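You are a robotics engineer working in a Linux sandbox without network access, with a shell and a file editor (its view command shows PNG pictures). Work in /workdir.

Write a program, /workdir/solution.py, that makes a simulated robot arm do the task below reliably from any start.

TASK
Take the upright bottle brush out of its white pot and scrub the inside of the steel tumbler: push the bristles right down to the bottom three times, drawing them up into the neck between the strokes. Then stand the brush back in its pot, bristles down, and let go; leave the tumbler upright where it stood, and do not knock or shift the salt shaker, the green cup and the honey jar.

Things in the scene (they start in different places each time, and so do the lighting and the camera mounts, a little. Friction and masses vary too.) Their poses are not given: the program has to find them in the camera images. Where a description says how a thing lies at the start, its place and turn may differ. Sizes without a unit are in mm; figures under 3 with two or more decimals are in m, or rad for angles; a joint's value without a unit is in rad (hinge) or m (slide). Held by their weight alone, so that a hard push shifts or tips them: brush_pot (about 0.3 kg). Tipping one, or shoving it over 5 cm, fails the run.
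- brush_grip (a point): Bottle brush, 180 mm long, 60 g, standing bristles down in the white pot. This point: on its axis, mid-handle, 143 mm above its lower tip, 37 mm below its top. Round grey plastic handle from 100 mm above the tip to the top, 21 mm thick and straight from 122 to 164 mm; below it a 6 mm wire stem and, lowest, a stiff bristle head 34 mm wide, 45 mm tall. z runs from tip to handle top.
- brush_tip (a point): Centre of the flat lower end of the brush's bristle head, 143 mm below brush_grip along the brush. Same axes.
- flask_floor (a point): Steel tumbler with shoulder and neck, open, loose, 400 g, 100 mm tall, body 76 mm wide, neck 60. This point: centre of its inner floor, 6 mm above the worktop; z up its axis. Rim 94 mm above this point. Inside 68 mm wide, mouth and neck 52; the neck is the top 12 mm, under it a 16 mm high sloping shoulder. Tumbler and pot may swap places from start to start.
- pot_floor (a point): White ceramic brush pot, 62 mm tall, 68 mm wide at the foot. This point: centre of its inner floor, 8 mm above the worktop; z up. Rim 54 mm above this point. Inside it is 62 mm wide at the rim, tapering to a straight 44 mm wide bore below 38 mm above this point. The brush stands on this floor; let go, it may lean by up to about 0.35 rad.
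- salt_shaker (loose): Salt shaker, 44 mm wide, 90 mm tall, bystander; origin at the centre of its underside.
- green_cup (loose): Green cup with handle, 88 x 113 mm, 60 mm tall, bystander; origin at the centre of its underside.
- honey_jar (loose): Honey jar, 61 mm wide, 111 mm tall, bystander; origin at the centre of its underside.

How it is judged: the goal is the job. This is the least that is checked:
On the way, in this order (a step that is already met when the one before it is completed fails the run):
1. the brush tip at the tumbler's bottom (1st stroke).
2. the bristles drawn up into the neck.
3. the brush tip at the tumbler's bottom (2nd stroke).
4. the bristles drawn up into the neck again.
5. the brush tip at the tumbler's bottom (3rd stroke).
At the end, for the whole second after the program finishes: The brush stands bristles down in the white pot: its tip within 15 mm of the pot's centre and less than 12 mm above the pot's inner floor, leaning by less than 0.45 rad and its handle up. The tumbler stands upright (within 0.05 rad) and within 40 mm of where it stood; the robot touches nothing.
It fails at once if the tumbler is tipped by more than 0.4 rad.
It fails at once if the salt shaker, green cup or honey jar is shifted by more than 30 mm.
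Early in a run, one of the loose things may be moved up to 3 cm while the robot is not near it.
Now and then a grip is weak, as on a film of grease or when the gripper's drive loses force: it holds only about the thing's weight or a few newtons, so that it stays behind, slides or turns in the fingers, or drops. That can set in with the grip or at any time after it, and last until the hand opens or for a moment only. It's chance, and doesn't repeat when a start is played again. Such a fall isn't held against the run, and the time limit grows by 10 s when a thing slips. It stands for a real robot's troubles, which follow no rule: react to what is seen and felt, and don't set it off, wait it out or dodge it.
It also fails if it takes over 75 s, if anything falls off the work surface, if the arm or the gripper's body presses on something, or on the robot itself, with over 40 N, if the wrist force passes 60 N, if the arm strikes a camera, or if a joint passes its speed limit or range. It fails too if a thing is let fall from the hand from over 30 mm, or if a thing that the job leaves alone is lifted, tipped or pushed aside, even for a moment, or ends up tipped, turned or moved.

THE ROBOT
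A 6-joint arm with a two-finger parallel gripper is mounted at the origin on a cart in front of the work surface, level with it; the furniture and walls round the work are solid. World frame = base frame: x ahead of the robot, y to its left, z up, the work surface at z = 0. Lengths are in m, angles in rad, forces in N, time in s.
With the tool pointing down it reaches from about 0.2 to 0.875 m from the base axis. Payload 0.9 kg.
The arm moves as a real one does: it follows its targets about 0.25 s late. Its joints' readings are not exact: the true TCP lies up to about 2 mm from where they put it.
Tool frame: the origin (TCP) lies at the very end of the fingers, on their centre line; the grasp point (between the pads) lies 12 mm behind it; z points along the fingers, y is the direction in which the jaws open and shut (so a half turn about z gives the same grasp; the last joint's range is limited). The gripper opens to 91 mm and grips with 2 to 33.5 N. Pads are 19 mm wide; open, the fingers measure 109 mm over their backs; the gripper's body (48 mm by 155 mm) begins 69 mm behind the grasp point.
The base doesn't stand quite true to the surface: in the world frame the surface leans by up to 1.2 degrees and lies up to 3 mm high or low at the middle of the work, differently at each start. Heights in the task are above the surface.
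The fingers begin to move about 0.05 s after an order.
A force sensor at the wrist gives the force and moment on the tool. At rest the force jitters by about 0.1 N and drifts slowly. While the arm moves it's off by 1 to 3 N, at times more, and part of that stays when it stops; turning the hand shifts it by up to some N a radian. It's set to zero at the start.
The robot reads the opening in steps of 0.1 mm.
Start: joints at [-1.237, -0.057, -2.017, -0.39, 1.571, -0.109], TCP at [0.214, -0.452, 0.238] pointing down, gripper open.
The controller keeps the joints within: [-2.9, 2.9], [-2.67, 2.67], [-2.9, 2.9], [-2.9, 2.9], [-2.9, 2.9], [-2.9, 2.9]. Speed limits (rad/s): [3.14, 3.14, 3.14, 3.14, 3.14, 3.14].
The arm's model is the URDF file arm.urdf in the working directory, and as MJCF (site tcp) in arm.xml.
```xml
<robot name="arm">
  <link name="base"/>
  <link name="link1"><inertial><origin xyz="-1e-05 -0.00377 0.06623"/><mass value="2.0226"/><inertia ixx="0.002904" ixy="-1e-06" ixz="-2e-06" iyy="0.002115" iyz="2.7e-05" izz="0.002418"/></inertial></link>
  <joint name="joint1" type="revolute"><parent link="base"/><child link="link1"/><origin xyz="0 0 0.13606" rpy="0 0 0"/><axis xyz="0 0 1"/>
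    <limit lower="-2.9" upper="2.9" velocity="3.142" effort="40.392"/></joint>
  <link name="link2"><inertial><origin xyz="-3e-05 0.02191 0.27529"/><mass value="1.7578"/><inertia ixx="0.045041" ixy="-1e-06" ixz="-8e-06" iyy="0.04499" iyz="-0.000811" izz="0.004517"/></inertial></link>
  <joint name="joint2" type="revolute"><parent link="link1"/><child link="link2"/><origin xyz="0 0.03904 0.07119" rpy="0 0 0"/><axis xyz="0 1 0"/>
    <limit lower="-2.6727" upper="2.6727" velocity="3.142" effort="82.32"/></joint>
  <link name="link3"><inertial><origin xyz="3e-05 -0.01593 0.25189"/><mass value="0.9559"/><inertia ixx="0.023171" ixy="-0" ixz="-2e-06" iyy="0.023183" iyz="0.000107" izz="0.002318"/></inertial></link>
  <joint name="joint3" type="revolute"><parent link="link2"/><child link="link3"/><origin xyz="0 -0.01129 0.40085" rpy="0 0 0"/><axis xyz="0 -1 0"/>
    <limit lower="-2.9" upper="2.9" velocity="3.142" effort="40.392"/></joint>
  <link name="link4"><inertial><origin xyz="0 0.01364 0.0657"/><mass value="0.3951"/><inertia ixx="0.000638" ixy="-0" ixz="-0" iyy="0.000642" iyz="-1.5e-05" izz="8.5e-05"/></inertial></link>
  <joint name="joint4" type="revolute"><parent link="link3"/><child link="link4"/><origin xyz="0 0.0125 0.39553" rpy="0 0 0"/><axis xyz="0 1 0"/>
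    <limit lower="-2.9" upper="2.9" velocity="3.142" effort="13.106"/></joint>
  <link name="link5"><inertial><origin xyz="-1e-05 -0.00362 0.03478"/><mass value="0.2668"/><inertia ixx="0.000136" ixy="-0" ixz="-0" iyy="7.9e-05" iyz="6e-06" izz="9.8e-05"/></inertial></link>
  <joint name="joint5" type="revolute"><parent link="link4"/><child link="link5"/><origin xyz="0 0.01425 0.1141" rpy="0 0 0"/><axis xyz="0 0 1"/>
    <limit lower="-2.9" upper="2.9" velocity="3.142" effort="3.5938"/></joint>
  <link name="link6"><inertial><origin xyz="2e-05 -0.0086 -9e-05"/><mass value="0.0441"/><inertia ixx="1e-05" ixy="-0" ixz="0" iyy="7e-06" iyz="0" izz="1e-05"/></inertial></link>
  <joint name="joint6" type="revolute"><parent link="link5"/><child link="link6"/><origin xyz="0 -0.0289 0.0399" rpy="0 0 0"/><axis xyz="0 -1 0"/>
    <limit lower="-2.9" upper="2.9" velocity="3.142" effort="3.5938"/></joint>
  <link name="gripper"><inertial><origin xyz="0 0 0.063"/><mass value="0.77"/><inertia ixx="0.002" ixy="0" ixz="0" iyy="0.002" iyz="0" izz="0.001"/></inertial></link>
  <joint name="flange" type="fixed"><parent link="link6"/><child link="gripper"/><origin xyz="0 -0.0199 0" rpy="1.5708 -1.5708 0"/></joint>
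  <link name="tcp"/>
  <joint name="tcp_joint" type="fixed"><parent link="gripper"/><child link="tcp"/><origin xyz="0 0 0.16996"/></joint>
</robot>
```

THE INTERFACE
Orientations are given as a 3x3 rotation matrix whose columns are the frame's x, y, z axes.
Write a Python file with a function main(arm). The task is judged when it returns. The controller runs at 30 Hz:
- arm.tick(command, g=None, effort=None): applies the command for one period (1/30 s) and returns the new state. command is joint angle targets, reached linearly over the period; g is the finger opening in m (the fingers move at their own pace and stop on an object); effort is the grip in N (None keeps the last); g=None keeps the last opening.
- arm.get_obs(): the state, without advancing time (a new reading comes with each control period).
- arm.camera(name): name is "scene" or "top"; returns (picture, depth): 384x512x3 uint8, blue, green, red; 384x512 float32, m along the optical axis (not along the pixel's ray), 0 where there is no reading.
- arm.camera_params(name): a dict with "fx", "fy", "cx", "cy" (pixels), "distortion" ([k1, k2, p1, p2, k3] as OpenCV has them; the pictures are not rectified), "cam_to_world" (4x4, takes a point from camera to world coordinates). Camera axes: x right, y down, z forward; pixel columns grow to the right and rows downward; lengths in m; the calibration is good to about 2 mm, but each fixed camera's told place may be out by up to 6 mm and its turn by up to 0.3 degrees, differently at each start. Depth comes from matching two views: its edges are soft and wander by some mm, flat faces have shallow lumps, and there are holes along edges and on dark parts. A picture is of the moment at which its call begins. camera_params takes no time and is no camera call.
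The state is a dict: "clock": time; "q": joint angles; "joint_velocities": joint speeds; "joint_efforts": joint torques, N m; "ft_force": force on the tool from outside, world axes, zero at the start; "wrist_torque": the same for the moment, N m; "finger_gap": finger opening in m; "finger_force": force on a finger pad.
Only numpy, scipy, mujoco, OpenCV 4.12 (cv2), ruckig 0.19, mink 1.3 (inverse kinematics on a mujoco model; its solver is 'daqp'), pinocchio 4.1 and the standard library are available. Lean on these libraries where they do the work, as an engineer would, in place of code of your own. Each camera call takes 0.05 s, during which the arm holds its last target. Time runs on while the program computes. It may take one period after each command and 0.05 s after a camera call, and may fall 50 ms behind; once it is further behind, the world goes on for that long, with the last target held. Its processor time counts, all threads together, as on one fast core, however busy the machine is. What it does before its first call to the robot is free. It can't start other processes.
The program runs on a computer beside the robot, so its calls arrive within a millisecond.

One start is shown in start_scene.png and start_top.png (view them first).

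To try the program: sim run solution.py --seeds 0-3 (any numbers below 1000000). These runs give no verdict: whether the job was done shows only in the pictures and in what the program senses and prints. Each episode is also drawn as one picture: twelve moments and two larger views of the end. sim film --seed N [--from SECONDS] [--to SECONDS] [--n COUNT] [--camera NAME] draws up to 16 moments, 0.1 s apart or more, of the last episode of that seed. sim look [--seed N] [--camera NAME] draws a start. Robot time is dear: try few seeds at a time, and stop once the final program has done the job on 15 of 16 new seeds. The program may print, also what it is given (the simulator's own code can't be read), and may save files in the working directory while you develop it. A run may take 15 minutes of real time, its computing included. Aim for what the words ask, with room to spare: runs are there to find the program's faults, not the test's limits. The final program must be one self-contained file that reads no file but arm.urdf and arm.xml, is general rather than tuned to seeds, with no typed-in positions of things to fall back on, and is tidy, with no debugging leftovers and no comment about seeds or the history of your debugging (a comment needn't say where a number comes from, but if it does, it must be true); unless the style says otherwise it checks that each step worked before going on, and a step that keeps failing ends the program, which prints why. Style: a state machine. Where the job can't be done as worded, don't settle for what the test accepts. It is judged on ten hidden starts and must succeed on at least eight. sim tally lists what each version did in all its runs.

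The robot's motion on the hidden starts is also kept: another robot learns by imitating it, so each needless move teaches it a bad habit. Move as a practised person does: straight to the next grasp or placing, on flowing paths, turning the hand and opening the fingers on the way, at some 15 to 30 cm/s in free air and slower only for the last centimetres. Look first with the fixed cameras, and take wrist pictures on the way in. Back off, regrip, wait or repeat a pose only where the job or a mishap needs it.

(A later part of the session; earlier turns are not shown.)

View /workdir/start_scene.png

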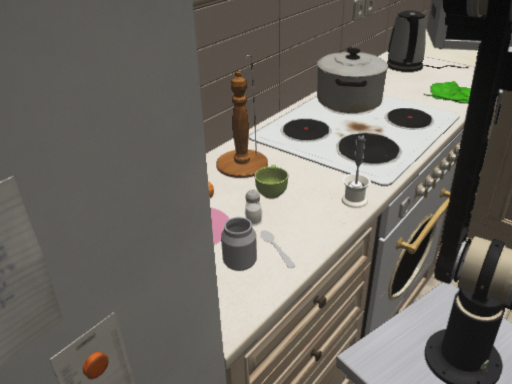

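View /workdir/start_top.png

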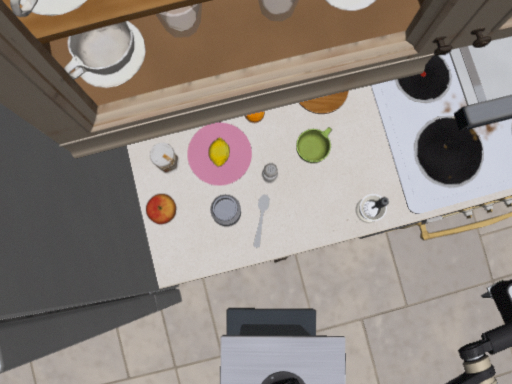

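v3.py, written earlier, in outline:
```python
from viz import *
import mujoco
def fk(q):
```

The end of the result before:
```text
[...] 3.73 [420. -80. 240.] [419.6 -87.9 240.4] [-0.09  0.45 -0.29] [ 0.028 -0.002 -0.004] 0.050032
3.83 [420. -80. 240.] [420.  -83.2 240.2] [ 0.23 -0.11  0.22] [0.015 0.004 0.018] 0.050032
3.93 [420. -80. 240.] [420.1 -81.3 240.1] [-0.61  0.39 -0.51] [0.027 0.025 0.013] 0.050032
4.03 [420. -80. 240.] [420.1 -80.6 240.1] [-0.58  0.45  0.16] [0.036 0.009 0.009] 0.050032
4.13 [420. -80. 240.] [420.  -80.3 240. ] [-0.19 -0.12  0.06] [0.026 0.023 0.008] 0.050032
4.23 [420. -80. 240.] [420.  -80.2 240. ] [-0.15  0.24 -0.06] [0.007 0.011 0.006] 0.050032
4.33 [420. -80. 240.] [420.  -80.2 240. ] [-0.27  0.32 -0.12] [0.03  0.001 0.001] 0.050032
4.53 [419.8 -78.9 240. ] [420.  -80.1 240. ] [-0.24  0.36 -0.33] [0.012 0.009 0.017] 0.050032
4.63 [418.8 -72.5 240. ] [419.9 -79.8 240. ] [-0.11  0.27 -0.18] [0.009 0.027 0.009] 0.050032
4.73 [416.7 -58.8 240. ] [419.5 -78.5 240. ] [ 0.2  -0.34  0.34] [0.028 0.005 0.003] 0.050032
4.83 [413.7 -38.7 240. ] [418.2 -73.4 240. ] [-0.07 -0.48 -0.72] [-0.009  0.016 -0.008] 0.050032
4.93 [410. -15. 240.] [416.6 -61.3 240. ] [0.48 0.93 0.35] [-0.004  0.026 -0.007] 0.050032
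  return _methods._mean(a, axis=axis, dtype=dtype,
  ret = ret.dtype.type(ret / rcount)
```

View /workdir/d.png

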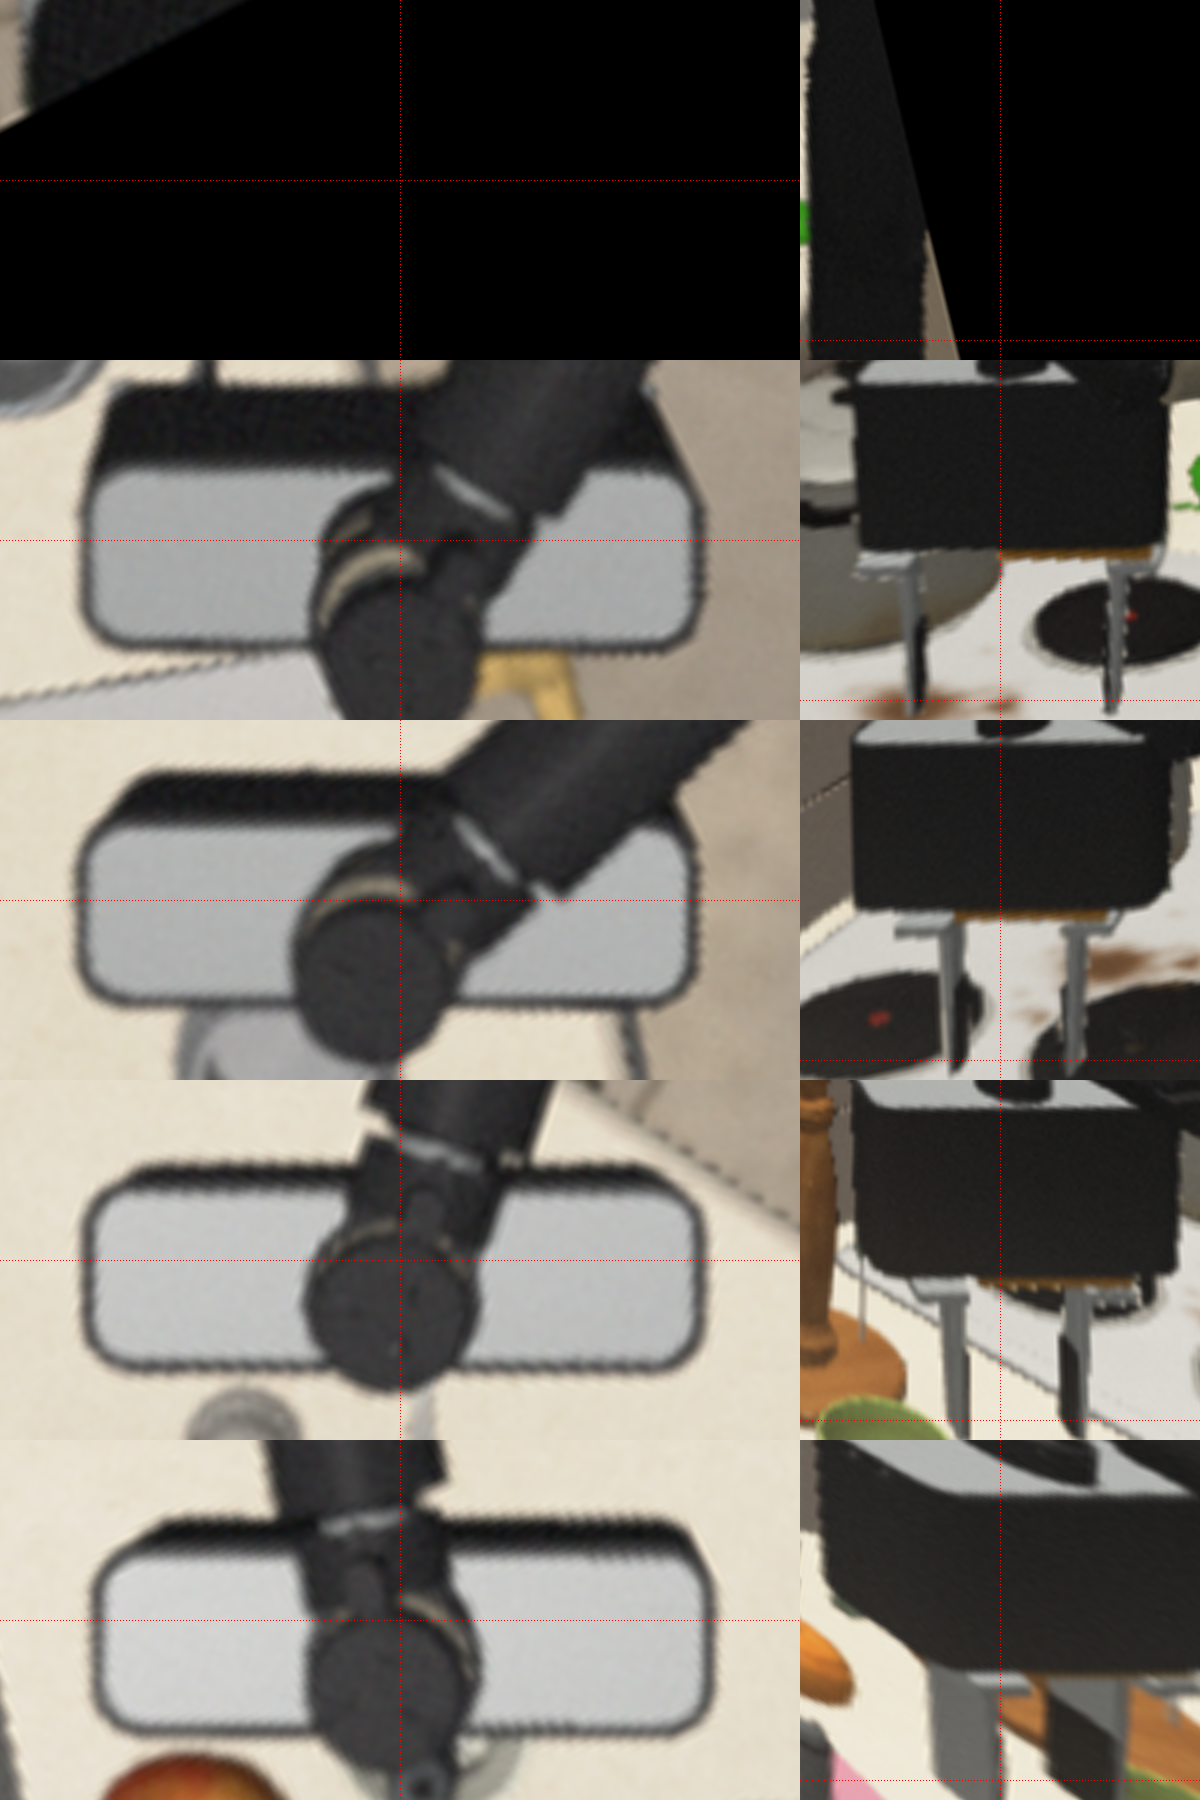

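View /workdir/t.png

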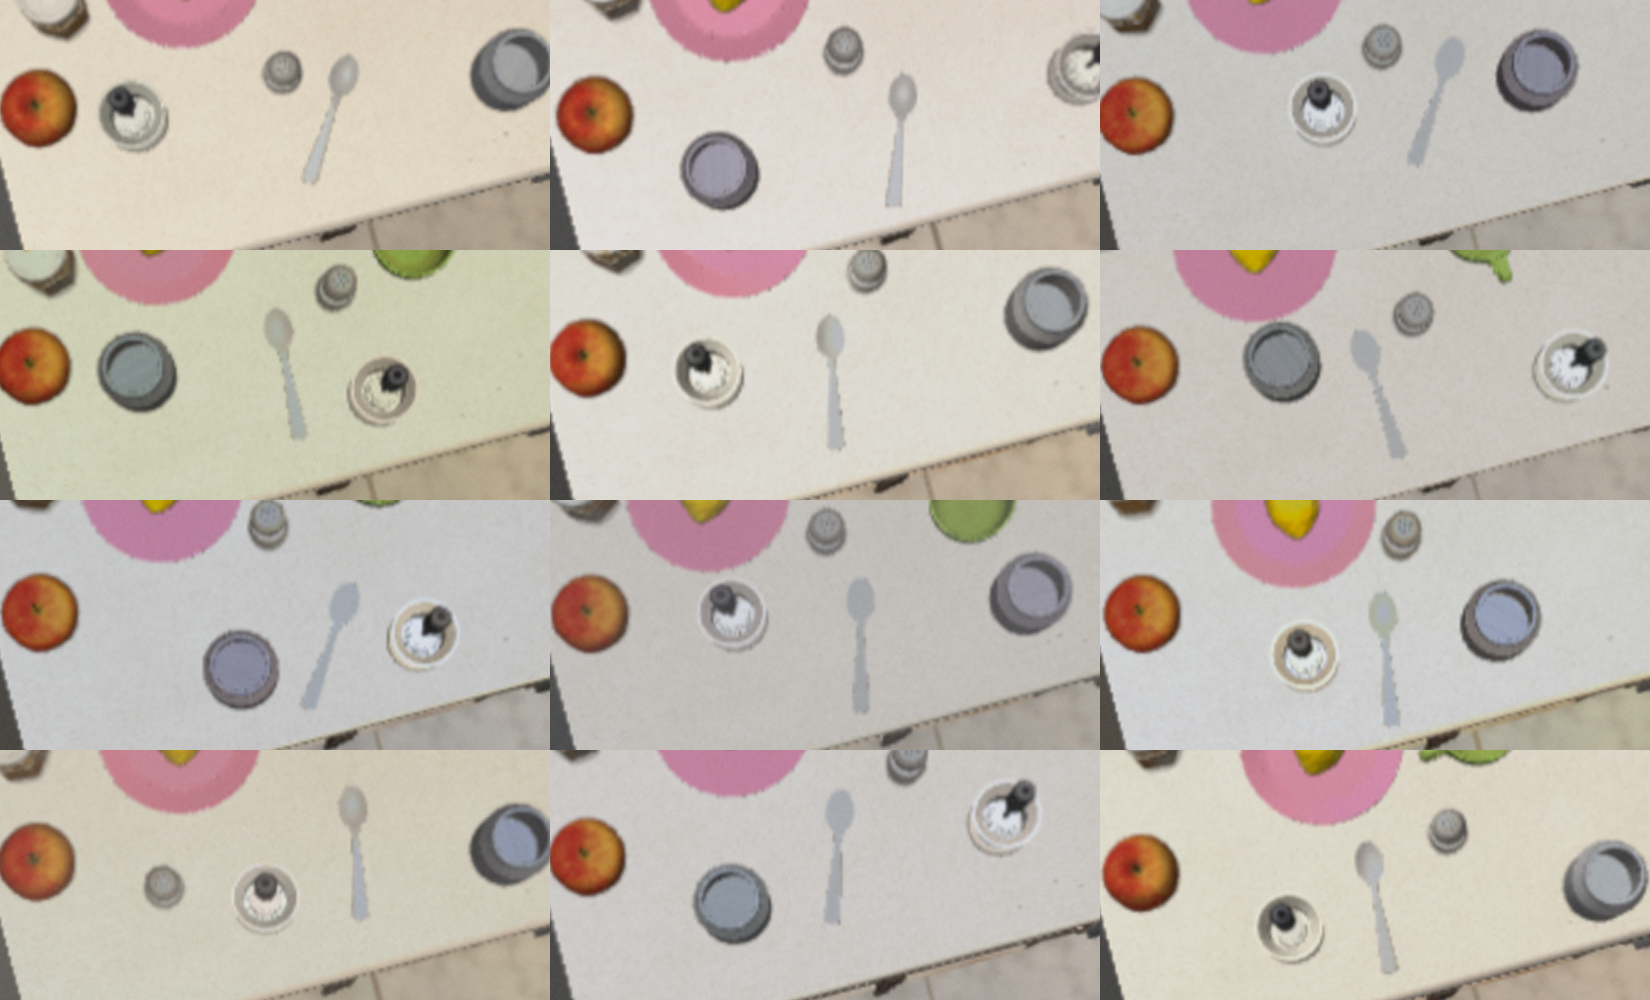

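```bash
cd /workdir; cat > v4.py <<'E'
from v3 import *
rows=[];R=[]
loc=[(133,116,510,70),(535,70,170,170),(223,110,437,70),(382,140,137,121),(158,123,495,60),(472,115,181,110),(423,134,240,168),(183,115,480,94),(205,156,401,120),(265,148,510,95),(455,68,182,153),(190,178,505,130)]
for f,l in zip(fs,loc):
    o=pickle.load(open(f,'rb'));im,d=o['top'][0];P=cloud(d,o['top_p'])
    h=cv2.applyColorMap(np.clip((P[...,2]+.02)/.22*255,0,255).astype(np.uint8),cv2.COLORMAP_TURBO);h[d==0]=0
    r=[]
    for u,v in(l[:2],l[2:]):
        c=proj(np.array([580-v,350-u,60])/1e3,o['top_p']).round().astype(int)
        for x,it in((im,2),(h,0)): r.append(cv2.resize(x[c[1]-22:c[1]+22,c[0]-22:c[0]+22],None,fx=5,fy=5,interpolation=it))
    rows.append(np.hstack(r))
    y,z=np.meshgrid(np.arange(-50,50,.4),np.arange(210,-20,-.4))
    c=np.array([580-l[1],350-l[0],0]);dv=c/1e3-o['scene_p']['cam_to_world'][:3,3];s=np.array([dv[1],-dv[0],0]);s/=np.linalg.norm(s)
    R.append(cv2.remap(o['scene'][0][0],proj((c+y[...,None]*s+z[...,None]*[0,0,1])/1e3,o['scene_p']),None,2))
cv2.imwrite('d.png',np.vstack([np.hstack(rows[i:i+2]) for i in range(0,12,2)]))
cv2.imwrite('s.png',np.vstack([np.hstack(R[i:i+6]) for i in range(0,12,6)]))
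E
python3 v4.py
```

View /workdir/d.png

View /workdir/s.png

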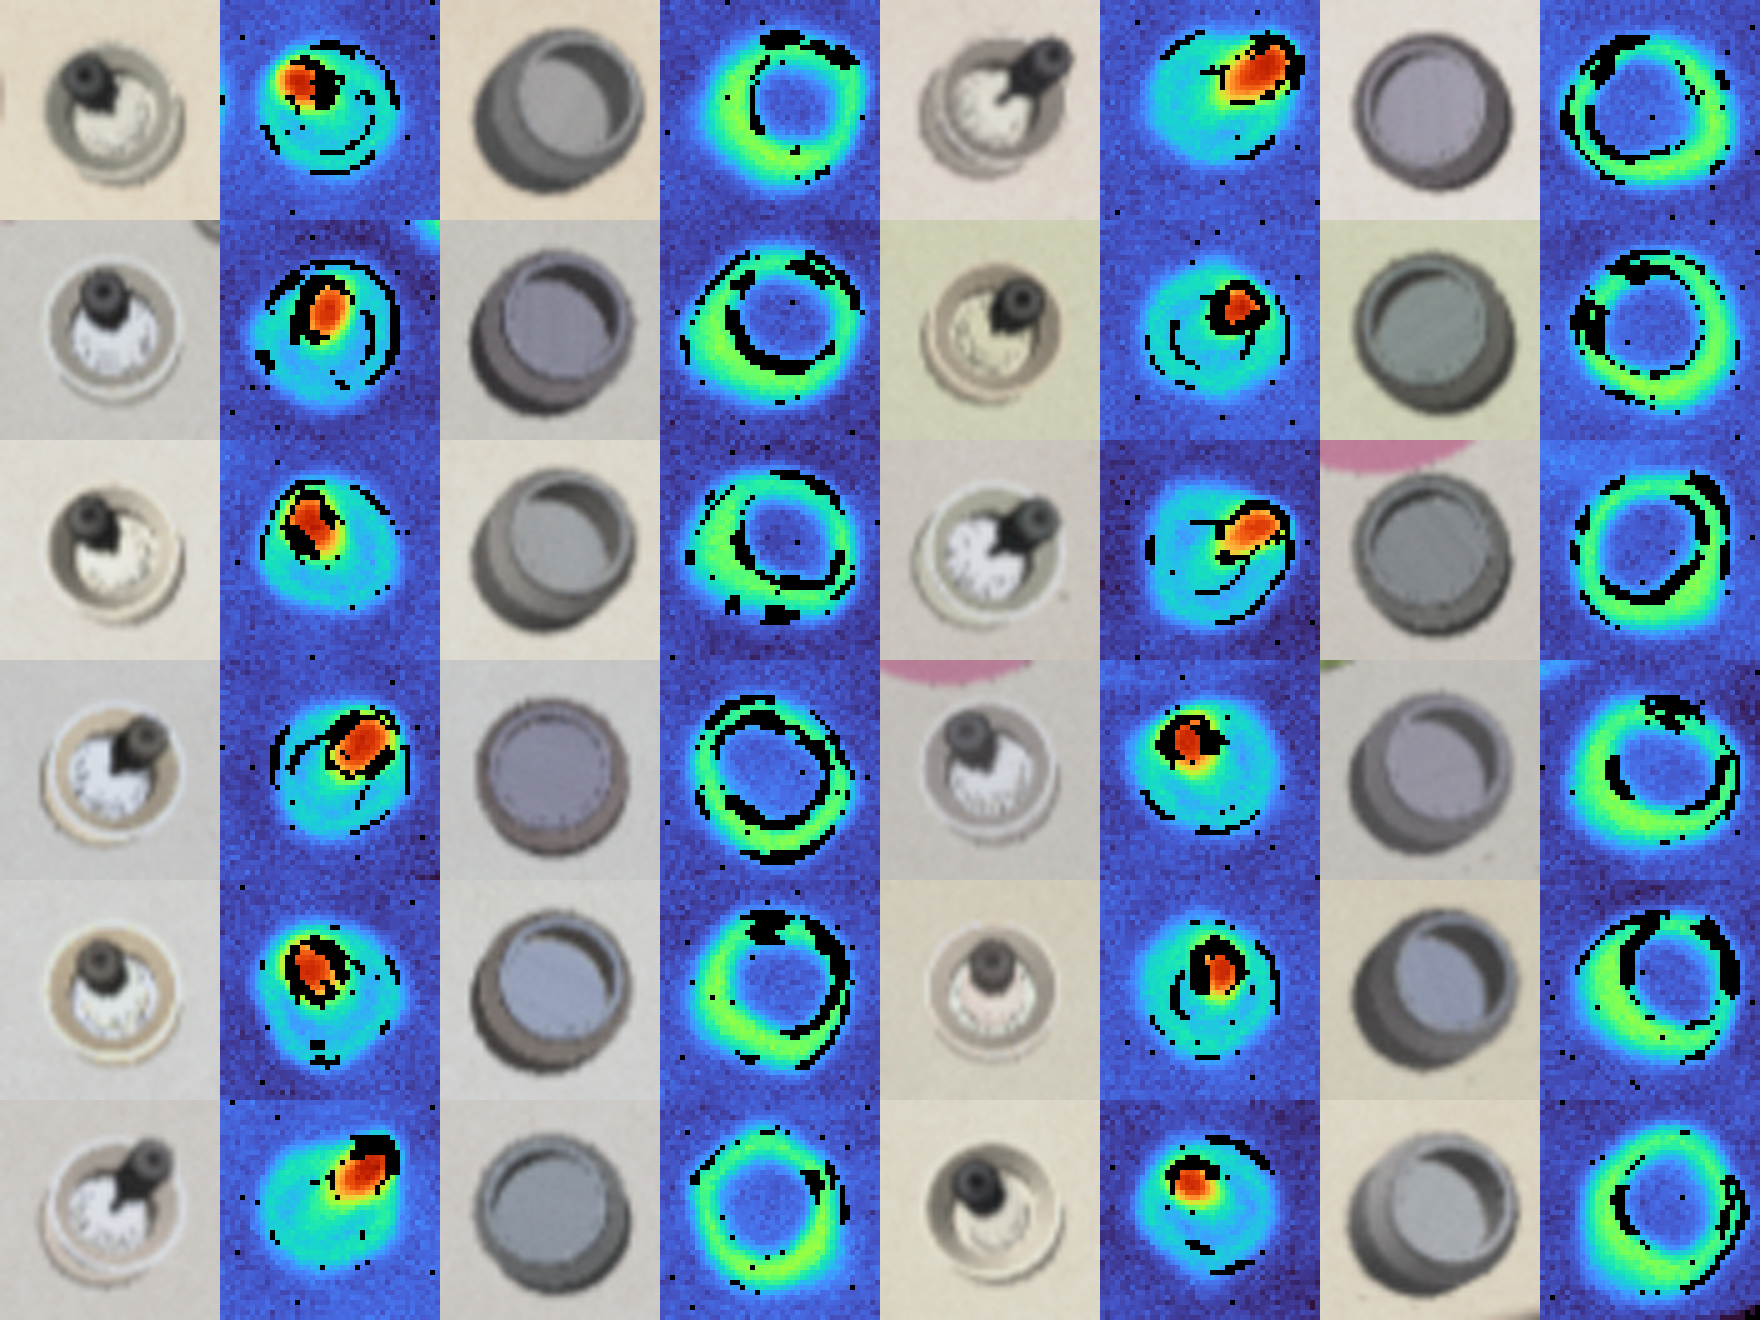

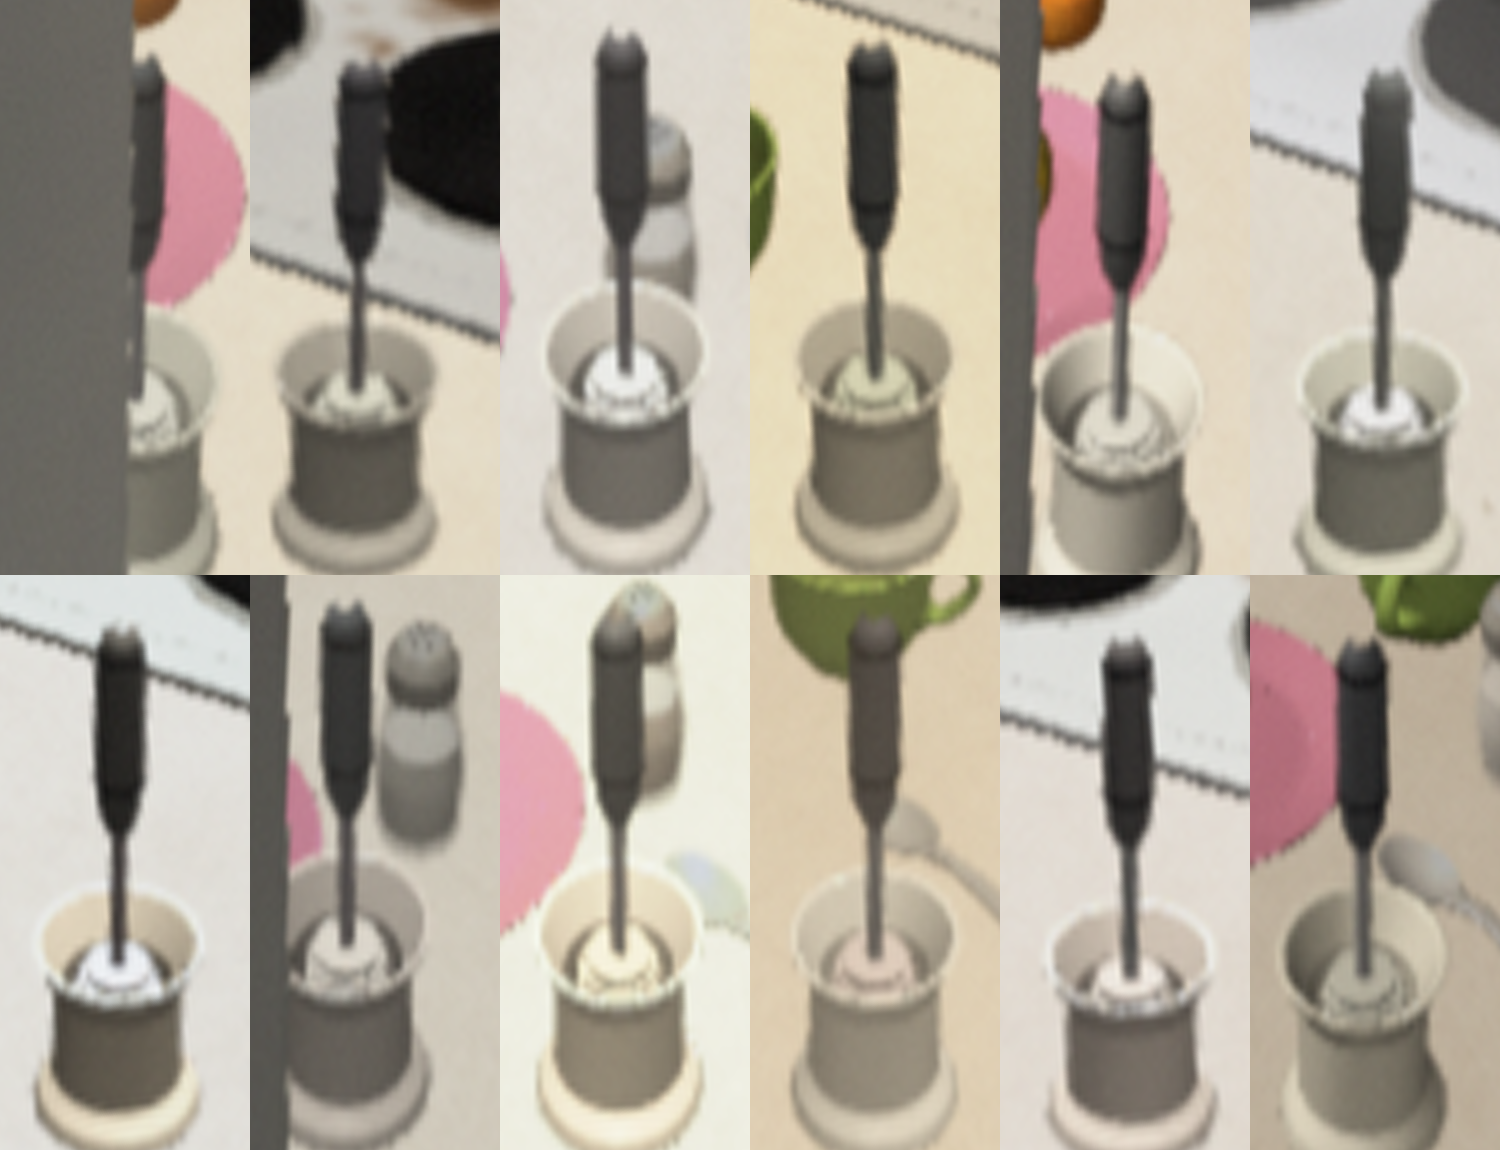

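```bash
cd /workdir; cat > p1.py <<'E'
"""Scrub the tumbler with the bottle brush, then stand the brush back in its pot.

The top camera finds the worktop, the pot, the brush and the tumbler.  Its mounting error
is as large as the clearances, so it is measured on the way in from the back of the hand.
The wrist force tells when the bristles are on a floor, the finger gap that the brush is held.

Positions are in the bench frame: the world frame levelled with the worktop, which is z = 0.
"""
from dataclasses import dataclass

import cv2
import mink
import mujoco
import numpy as np
import ruckig
from scipy.spatial.transform import Rotation

cv2.setNumThreads(1)

MM = 0.001
PERIOD = 1 / 30
CAMERA_TIME = 0.05
UP = np.array([0.0, 0.0, 1.0])

# Brush: distances from the tip, and the handle's (distance, radius) profile.
GRIP = 143 * MM
BRUSH_LENGTH = 180 * MM
HEAD_RADIUS = 17 * MM
HANDLE_WIDTH = 21 * MM
HANDLE = np.array([(104, 6.0), (122, 10.5), (164, 10.5), (172, 9.0)]) * MM

# Hand: the grasp point and the bright plate on the hand's back lie behind the TCP.
PAD_DEPTH = 12 * MM
PLATE_DEPTH = 165 * MM
PLATE_HALF = np.array([22, 75]) * MM
PLATE_CORNER = 9 * MM
WRIST_SHADOW = 38 * MM


@dataclass
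class Vessel:
    """Heights are above the worktop; the outline is circles of (height, radius), dark inside.

    A brush that leans in it has its axis `play` off centre at the height `pivot`.
    """
    name: str
    floor: float
    rim: float
    outline: np.ndarray
    pivot: float
    play: float
    xy: np.ndarray = None

    def at(self, height):
        return np.array([*self.xy, height])


def make_pot():
    return Vessel("pot", 8 * MM, 62 * MM, np.array([(62, 31)]) * MM, 28 * MM, 4 * MM)


def make_tumbler():
    outline = np.array([(0, 38), (72, 38), (100, 30)]) * MM
    return Vessel("tumbler", 6 * MM, 100 * MM, outline, 100 * MM, 21 * MM)


class Failure(Exception):
    """The job cannot go on."""


def unit(v):
    return v / max(np.linalg.norm(v), 1e-9)


def directions(count):
    angles = np.linspace(0, 2 * np.pi, count, endpoint=False)
    return np.column_stack([np.cos(angles), np.sin(angles)])


# ---------------------------------------------------------------- vision

class Camera:
    def __init__(self, params):
        self.matrix = np.array([[params["fx"], 0, params["cx"]],
                                [0, params["fy"], params["cy"]], [0, 0, 1]])
        self.distortion = np.array(params["distortion"], float)
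        pose = np.array(params["cam_to_world"], float)
        self.rotation, self.position = pose[:3, :3], pose[:3, 3]
        pixels = np.mgrid[:384, :512][::-1].reshape(2, -1).T.astype(np.float32)
        flat = cv2.undistortPoints(pixels[:, None], self.matrix, self.distortion)
        self.rays = np.dstack([flat.reshape(384, 512, 2), np.ones((384, 512), np.float32)])

    def move_into(self, rotation, origin):
        """Express the camera's pose in the frame with these axes and this origin."""
        self.rotation = rotation.T @ self.rotation
        self.position = rotation.T @ (self.position - origin)


class View:
    """One picture, with a point for every pixel (NaN where there is no depth)."""

    def __init__(self, camera, picture, depth):
        self.camera = camera
        self.picture = picture
        self.grey = cv2.cvtColor(picture, cv2.COLOR_BGR2GRAY).astype(np.float32)
        along = camera.rays * np.where(depth > 0, depth, np.float32("nan"))[..., None]
        self.points = cv2.transform(along, np.column_stack([camera.rotation, camera.position]))
        self.height = np.ascontiguousarray(self.points[..., 2])

    def patch(self, image, centre, half, axes=np.eye(3), step=MM):
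        """`image` as it projects on the plane through `centre` that the first two axes span."""
        camera, cells = self.camera, round(half / step)
        u, v = axes[:, 0] * step, axes[:, 1] * step
        to_camera = camera.rotation.T @ np.column_stack(
            [u, v, centre - cells * (u + v) - camera.position])
        maps = cv2.initUndistortRectifyMap(camera.matrix, camera.distortion, None,
                                           np.linalg.inv(to_camera), (2 * cells + 1,) * 2,
                                           cv2.CV_32FC1)
        mode = cv2.INTER_CUBIC if image is self.grey else cv2.INTER_NEAREST
        return cv2.remap(image, *maps, mode, borderMode=cv2.BORDER_REPLICATE)

    def match_edges(self, centre, edge, towards_bright, reach, axes=np.eye(3)):
        """Slide edge points (about `centre`, in its plane) by up to `reach` on to the picture.

        Returns the shift and the share of the points that then lie on an edge.
        """
        size, slack = int(np.abs(edge).max() / MM) + 2, round(reach / MM)
        grey = self.patch(self.grey, centre, (size + slack) * MM, axes)
        grey = cv2.GaussianBlur(grey, (0, 0), 0.8) / np.percentile(grey[::3, ::3], 80)
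        slope = np.dstack([cv2.Sobel(grey, cv2.CV_32F, *d, scale=1 / 8) for d in ((1, 0), (0, 1))])
        softened = slope / np.sqrt(np.linalg.norm(slope, axis=2, keepdims=True) + 0.005)
        cells = np.round(edge / MM).astype(int) + size
        template = np.zeros((2 * size + 1, 2 * size + 1, 2), np.float32)
        np.add.at(template, (cells[:, 1], cells[:, 0]), towards_bright)
        score = cv2.matchTemplate(softened, template, cv2.TM_CCORR)
        col, row = np.add(cv2.minMaxLoc(score[1:-1, 1:-1])[3], 1)
        fine = [np.clip((a - c) / min(2 * (a - 2 * b + c), -1e-9), -1, 1)
                for a, b, c in (score[row, col - 1:col + 2], score[row - 1:row + 2, col])]
        found = (slope[cells[:, 1] + row, cells[:, 0] + col] * towards_bright).sum(axis=1)
        return (np.array([col, row]) + fine - slack) * MM, np.mean(found > 0.012)

    def match_round(self, anchor, centres, radii, reach):
        """Match the outline of a dark, round body; returns the anchor's place and the share."""
        eye = self.camera.position
        scale = (eye[2] - anchor[2]) / (eye[2] - centres[:, 2])
        centres = (eye + (centres - eye) * scale[:, None] - anchor)[:, :2]
        radii = radii * scale
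        normals = directions(120)
        outermost = np.argmax(normals @ centres.T + radii, axis=1)
        edge = centres[outermost] + radii[outermost, None] * normals
        shift, share = self.match_edges(anchor, edge, normals, reach)
        return anchor + [*shift, 0], share

    def hidden(self, point, radius):
        """Is the arm between the camera and this place?"""
        heights = self.patch(self.height, point, radius, step=3 * MM)
        return np.mean(heights > 0.22) > 0.03


def fit_worktop(view, middle=None, radius=None):
    """Axes and origin of a frame on the worktop, fitted robustly, optionally round `middle`."""
    points = view.points[::3, ::3].reshape(-1, 3).astype(float)
    keep = (np.abs(points[:, 2]) < 0.03) & (points[:, 0] > 0.2)
    if middle is not None:
        keep &= np.linalg.norm(points[:, :2] - middle, axis=1) < radius
    if keep.sum() < 300:
        raise Failure("the worktop is not in view")
    terms, z = np.column_stack([points[keep, :2], np.ones(keep.sum())]), points[keep, 2]
    weights = np.ones(len(z))
    for _ in range(12):
        plane = np.linalg.solve(terms.T * weights @ terms, terms.T * weights @ z)
        weights = 1 / (1 + ((terms @ plane - z) / (4 * MM)) ** 2) ** 2
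    normal = unit(np.array([-plane[0], -plane[1], 1]))
    return Rotation.align_vectors([normal], [UP])[0].as_matrix(), plane[2] * UP


def blobs(view, low, high, least):
    """Point sets of the patches within reach that stand between two heights."""
    furniture = cv2.dilate((view.height > 0.22).astype(np.uint8), np.ones((9, 9), np.uint8))
    mask = ((view.height > low) & (view.height < high) & (furniture == 0)).astype(np.uint8)
    joined = cv2.morphologyEx(mask, cv2.MORPH_CLOSE, np.ones((3, 3), np.uint8))
    count, labels = cv2.connectedComponents(joined)
    labels, points = labels[mask > 0], view.points[mask > 0]
    found = [points[labels == k] for k in range(1, count)]
    return [p for p in found if len(p) >= least and 0.2 < np.hypot(*p.mean(axis=0)[:2]) < 0.8]


def match_vessel(view, vessel, near, reach):
    """The vessel's centre near `near`, and the share of its outline that is seen."""
    centres = np.array([[*near, height] for height in vessel.outline[:, 0]])
    place, share = view.match_round(centres[-1], centres, vessel.outline[:, 1], reach)
    return place[:2], share


def find_tumbler(view, tumbler):
    """The centre of the hollow, colourless thing with the tumbler's height and outline."""
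    best_xy, best_share = None, 0.7
    for points in blobs(view, 68 * MM, 125 * MM, 25):
        xy, share = match_vessel(view, tumbler, points.mean(axis=0)[:2], 35 * MM)
        if share <= best_share:
            continue
        mouth = np.array([*xy, tumbler.rim / 2])
        hollow = np.mean(view.patch(view.height, mouth, 10 * MM) < 45 * MM) > 0.5
        colour = view.patch(view.picture, mouth, 25 * MM).mean(axis=(0, 1))
        if hollow and colour.min() > 0.65 * colour.max():
            best_xy, best_share = xy, share
    return best_xy


def leaning_axis(vessel, grip):
    """Direction of a brush that stands in the vessel with its handle at `grip`."""
    off = grip[:2] - vessel.xy
    overhang = unit(off) * max(np.linalg.norm(off) - vessel.play, 0)
    return unit(np.array([*overhang, grip[2] - vessel.pivot]))


def match_handle(view, grip, axis, reach):
    centres = grip + np.outer(HANDLE[:, 0] - GRIP, axis)
    return view.match_round(grip, centres, HANDLE[:, 1], reach)


def find_handles(view):
    """Rough places of the thin, dark things that are as tall as the standing brush."""
    places = [points.mean(axis=0) for points in blobs(view, 125 * MM, 205 * MM, 6)
              if np.ptp(points[:, :2], axis=0).max() < 70 * MM]
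    worktop = np.median(view.grey[np.abs(view.height) < 5 * MM])
    return [place.astype(float) for place in places
            if np.percentile(view.patch(view.grey, place, 12 * MM), 20) < 0.55 * worktop]


def find_pot(view, pot):
    """The centre of the pot in which the brush stands."""
    best_xy, best_share = None, 0.4
    for place in find_handles(view):
        xy, share = match_vessel(view, pot, place[:2], 25 * MM)
        if share > best_share:
            best_xy, best_share = xy, share
    return best_xy


def find_standing_brush(view, vessel):
    """Grip point and axis of the brush if it stands in this vessel, else None."""
    for grip in find_handles(view):
        if np.linalg.norm(grip[:2] - vessel.xy) > 65 * MM:
            continue
        for reach in (12 * MM, 6 * MM, 4 * MM):
            axis = leaning_axis(vessel, grip)
            grip[2] = vessel.floor + GRIP * axis[2] + HEAD_RADIUS * np.hypot(*axis[:2])
            grip, share = match_handle(view, grip, axis, reach)
        if share > 0.5:
            return grip, leaning_axis(vessel, grip)
    return None


def find_hand(view, tcp, axes):
    """Where the camera sees the TCP, expected at `tcp`, going by the plate; None if unclear."""
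    normals = directions(60)
    straight = PLATE_HALF - PLATE_CORNER
    edge = [np.sign(normals) * straight + PLATE_CORNER * normals]
    inward = [-normals]
    for side in (-1, 1):
        along = np.arange(-straight[1], straight[1], MM)
        along = along[np.abs(along) > WRIST_SHADOW]
        across = np.arange(-straight[0], straight[0], MM)
        edge += [np.column_stack([np.full_like(along, side * PLATE_HALF[0]), along]),
                 np.column_stack([across, np.full_like(across, side * PLATE_HALF[1])])]
        inward += [np.tile([-side, 0], (len(along), 1)), np.tile([0, -side], (len(across), 1))]
    centre = tcp - PLATE_DEPTH * axes[:, 2]
    shift, share = view.match_edges(centre, np.vstack(edge), np.vstack(inward), 20 * MM, axes)
    if share < 0.7:
        return None
    seen = centre + axes[:, :2] @ shift
    ends = [view.patch(view.height, seen + side * 55 * MM * axes[:, 1], 10 * MM, axes)
            for side in (-1, 1)]
    rise = np.ravel(ends) - seen[2]
    rise = rise[np.abs(rise) < 20 * MM]
    if len(rise) < 100:
        return None
    sight = view.camera.position - seen
    return seen + sight * np.median(rise) / sight[2] + PLATE_DEPTH * axes[:, 2]
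E
cat > tv.py <<'E'
import pickle,glob,time
from p1 import *
np.set_printoptions(precision=1,suppress=True,linewidth=200)
for f in sorted(glob.glob('data/c_*')):
    o=pickle.load(open(f,'rb'));t=time.process_time();cam=Camera(o['top_p'])
    R,z=fit_worktop(View(cam,*o['top'][0]));cam.move_into(R,z);t1=time.process_time()-t
    for k in (0,1):
        t=time.process_time()
        v=View(cam,*o['top'][k]);pot,tum=make_pot(),make_tumbler()
        tum.xy=find_tumbler(v,tum);pot.xy=find_pot(v,pot);g,a=find_standing_brush(v,pot);t=time.process_time()-t
        R2,z2=fit_worktop(v,(tum.xy+pot.xy)/2,.22)
        print(tum.xy*1e3,pot.xy*1e3,(g[:2]-pot.xy)*1e3,a[:2]*1e3,'sh %.2f %.2f %.2f'%(match_vessel(v,tum,tum.xy,.005)[1],match_vessel(v,pot,pot.xy,.005)[1],match_handle(v,g,a,.004)[1]),len(find_handles(v)),'n',R[:2,2]*1e3,R2[:2,2]*1e3,'z %.1f'%((R@[.45,.05,0]+z)[2]*1e3),'t %.3f %.3f'%(t1,t))
from v3 import fk
o=pickle.load(open(sorted(glob.glob('data/m_*'))[0],'rb'));cam=Camera(o['top_p'])
for s in o['shots'][1:]:
    p,R=fk(s[0]['q']);t=time.process_time();print((find_hand(View(cam,*s[1]),p,R)-p)*1e3,time.process_time()-t)
E
python3 tv.py
```

```text
[ 513.  -165.1] [467.1 220. ] [ 1.9 -0.5] [ 0. -0.] sh 1.00 1.00 1.00 1 n [-8.5 -4.6] [ 4.8 -9.4] z 0.2 t 0.058 0.060
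[ 513.  -165.1] [467.1 220. ] [ 1.8 -0.4] [ 0. -0.] sh 1.00 1.00 1.00 1 n [-8.5 -4.6] [5.4 0.3] z 0.2 t 0.058 0.066
[411.8 180.6] [ 517.8 -189.4] [ 1.7 -0.5] [ 0. -0.] sh 1.00 0.92 1.00 1 n [-36.3   5.7] [ 16.5 -11.9] z 0.7 t 0.043 0.068
[413.1 182.7] [ 517.8 -189.4] [ 1.6 -0.4] [ 0. -0.] sh 1.00 0.92 1.00 1 n [-36.3   5.7] [ 12.9 -12.1] z 0.7 t 0.043 0.058
[511.3 -88.6] [473.6 127.3] [ 2.3 -0.5] [ 0. -0.] sh 1.00 1.00 1.00 1 n [-2.2 10.1] [ 10.  -14.4] z -3.1 t 0.034 0.051
[511.3 -88.6] [473.6 127.4] [ 2.2 -0.5] [ 0. -0.] sh 1.00 1.00 1.00 1 n [-2.2 10.1] [  8.  -12.6] z -3.1 t 0.034 0.059
[458.5 213.5] [441.3 -34.5] [ 1.9 -1.4] [ 0. -0.] sh 1.00 1.00 1.00 2 n [4.9 4.9] [  8.6 -12.4] z 2.7 t 0.043 0.077
[458.4 213.2] [441.4 -34.5] [ 1.8 -1.4] [ 0. -0.] sh 1.00 1.00 1.00 1 n [4.9 4.9] [  4.2 -15.1] z 2.7 t 0.043 0.062
[ 525.  -147.3] [461.3 194.5] [ 2.1 -0.7] [ 0. -0.] sh 1.00 0.97 1.00 1 n [-17.8  -6.5] [  4.7 -16.2] z -1.7 t 0.038 0.059
[ 524.9 -147.5] [461.3 194.5] [ 2.1 -0.5] [ 0. -0.] sh 1.00 0.97 1.00 1 n [-17.8  -6.5] [  5.2 -18.8] z -1.7 t 0.038 0.063
[470.7 169.3] [ 468.8 -123.6] [ 1.5 -0.8] [ 0. -0.] sh 1.00 1.00 1.00 2 n [-26.9  -8.2] [  1.1 -13.1] z -2.7 t 0.039 0.081
[470.5 169.1] [ 468.9 -123.7] [ 1.4 -0.8] [ 0. -0.] sh 1.00 1.00 1.00 2 n [-26.9  -8.2] [  3.  -10.9] z -2.7 t 0.039 0.064
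[411.2 110.1] [448.6 -74.5] [ 2. -1.] [ 0. -0.] sh 1.00 1.00 1.00 1 n [-15.4  -8.8] [  9.2 -10.7] z -0.7 t 0.034 0.062
[411.2 110. ] [448.6 -74.5] [ 1.9 -0.9] [ 0. -0.] sh 1.00 1.00 1.00 1 n [-15.4  -8.8] [  6.3 -10. ] z -0.7 t 0.034 0.073
[ 488.  -132.7] [468.6 168.7] [ 2.4 -0.1] [ 0. -0.] sh 1.00 1.00 1.00 1 n [-2.8  7.9] [ 6.8 -6.2] z -2.2 t 0.046 0.055
[ 488.  -132.4] [468.6 168.6] [ 2.2 -0.2] [ 0. -0.] sh 1.00 1.00 1.00 1 n [-2.8  7.9] [  4.2 -11.5] z -2.2 t 0.046 0.080
[460.9 -51.8] [426.3 145.4] [ 1.4 -0.6] [ 0. -0.] sh 1.00 1.00 1.00 1 n [-1.2 12.1] [ -0.9 -19.7] z -1.0 t 0.037 0.065
[460.9 -51.7] [426.4 145.4] [ 1.3 -0.6] [ 0. -0.] sh 1.00 1.00 1.00 1 n [-1.2 12.1] [ -2.4 -17.1] z -1.0 t 0.037 0.066
[ 487.1 -164. ] [433.2  85.1] [ 1.7 -0.7] [ 0. -0.] sh 1.00 1.00 1.00 1 n [ 2.6 -4.4] [ 10.  -14.6] z 1.9 t 0.039 0.063
[ 487.1 -164. ] [433.1  85.2] [ 1.7 -0.8] [ 0. -0.] sh 1.00 1.00 1.00 1 n [ 2.6 -4.4] [ 10.8 -10. ] z 1.9 t 0.039 0.065
[426.7 167.4] [ 516.1 -106.7] [ 1.1 -0.6] [ 0. -0.] sh 1.00 0.98 1.00 1 n [-0.9 17.1] [  5.4 -11.4] z 3.7 t 0.037 0.054
[426.5 167.4] [ 516.1 -106.7] [ 1.1 -0.6] [ 0. -0.] sh 1.00 1.00 1.00 1 n [-0.9 17.1] [  7.1 -18.8] z 3.7 t 0.037 0.054
[ 452.2 -158.7] [406.1 161.4] [ 1.  -0.8] [ 0. -0.] sh 1.00 0.93 1.00 1 n [-16.6  16.4] [ -2.2 -15.7] z -4.6 t 0.034 0.051
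[ 452.4 -158.6] [406.2 161.3] [ 0.9 -0.8] [ 0. -0.] sh 1.00 0.96 1.00 1 n [-16.6  16.4] [ -8.1 -19.3] z -4.6 t 0.034 0.055
[1.9 1.  2. ] 0.012015525999999888
[2.8 1.  1.1] 0.010944183999999524
[2.6 0.9 1.8] 0.010655943999999806
[3.  0.3 2.1] 0.010574543999999797
```

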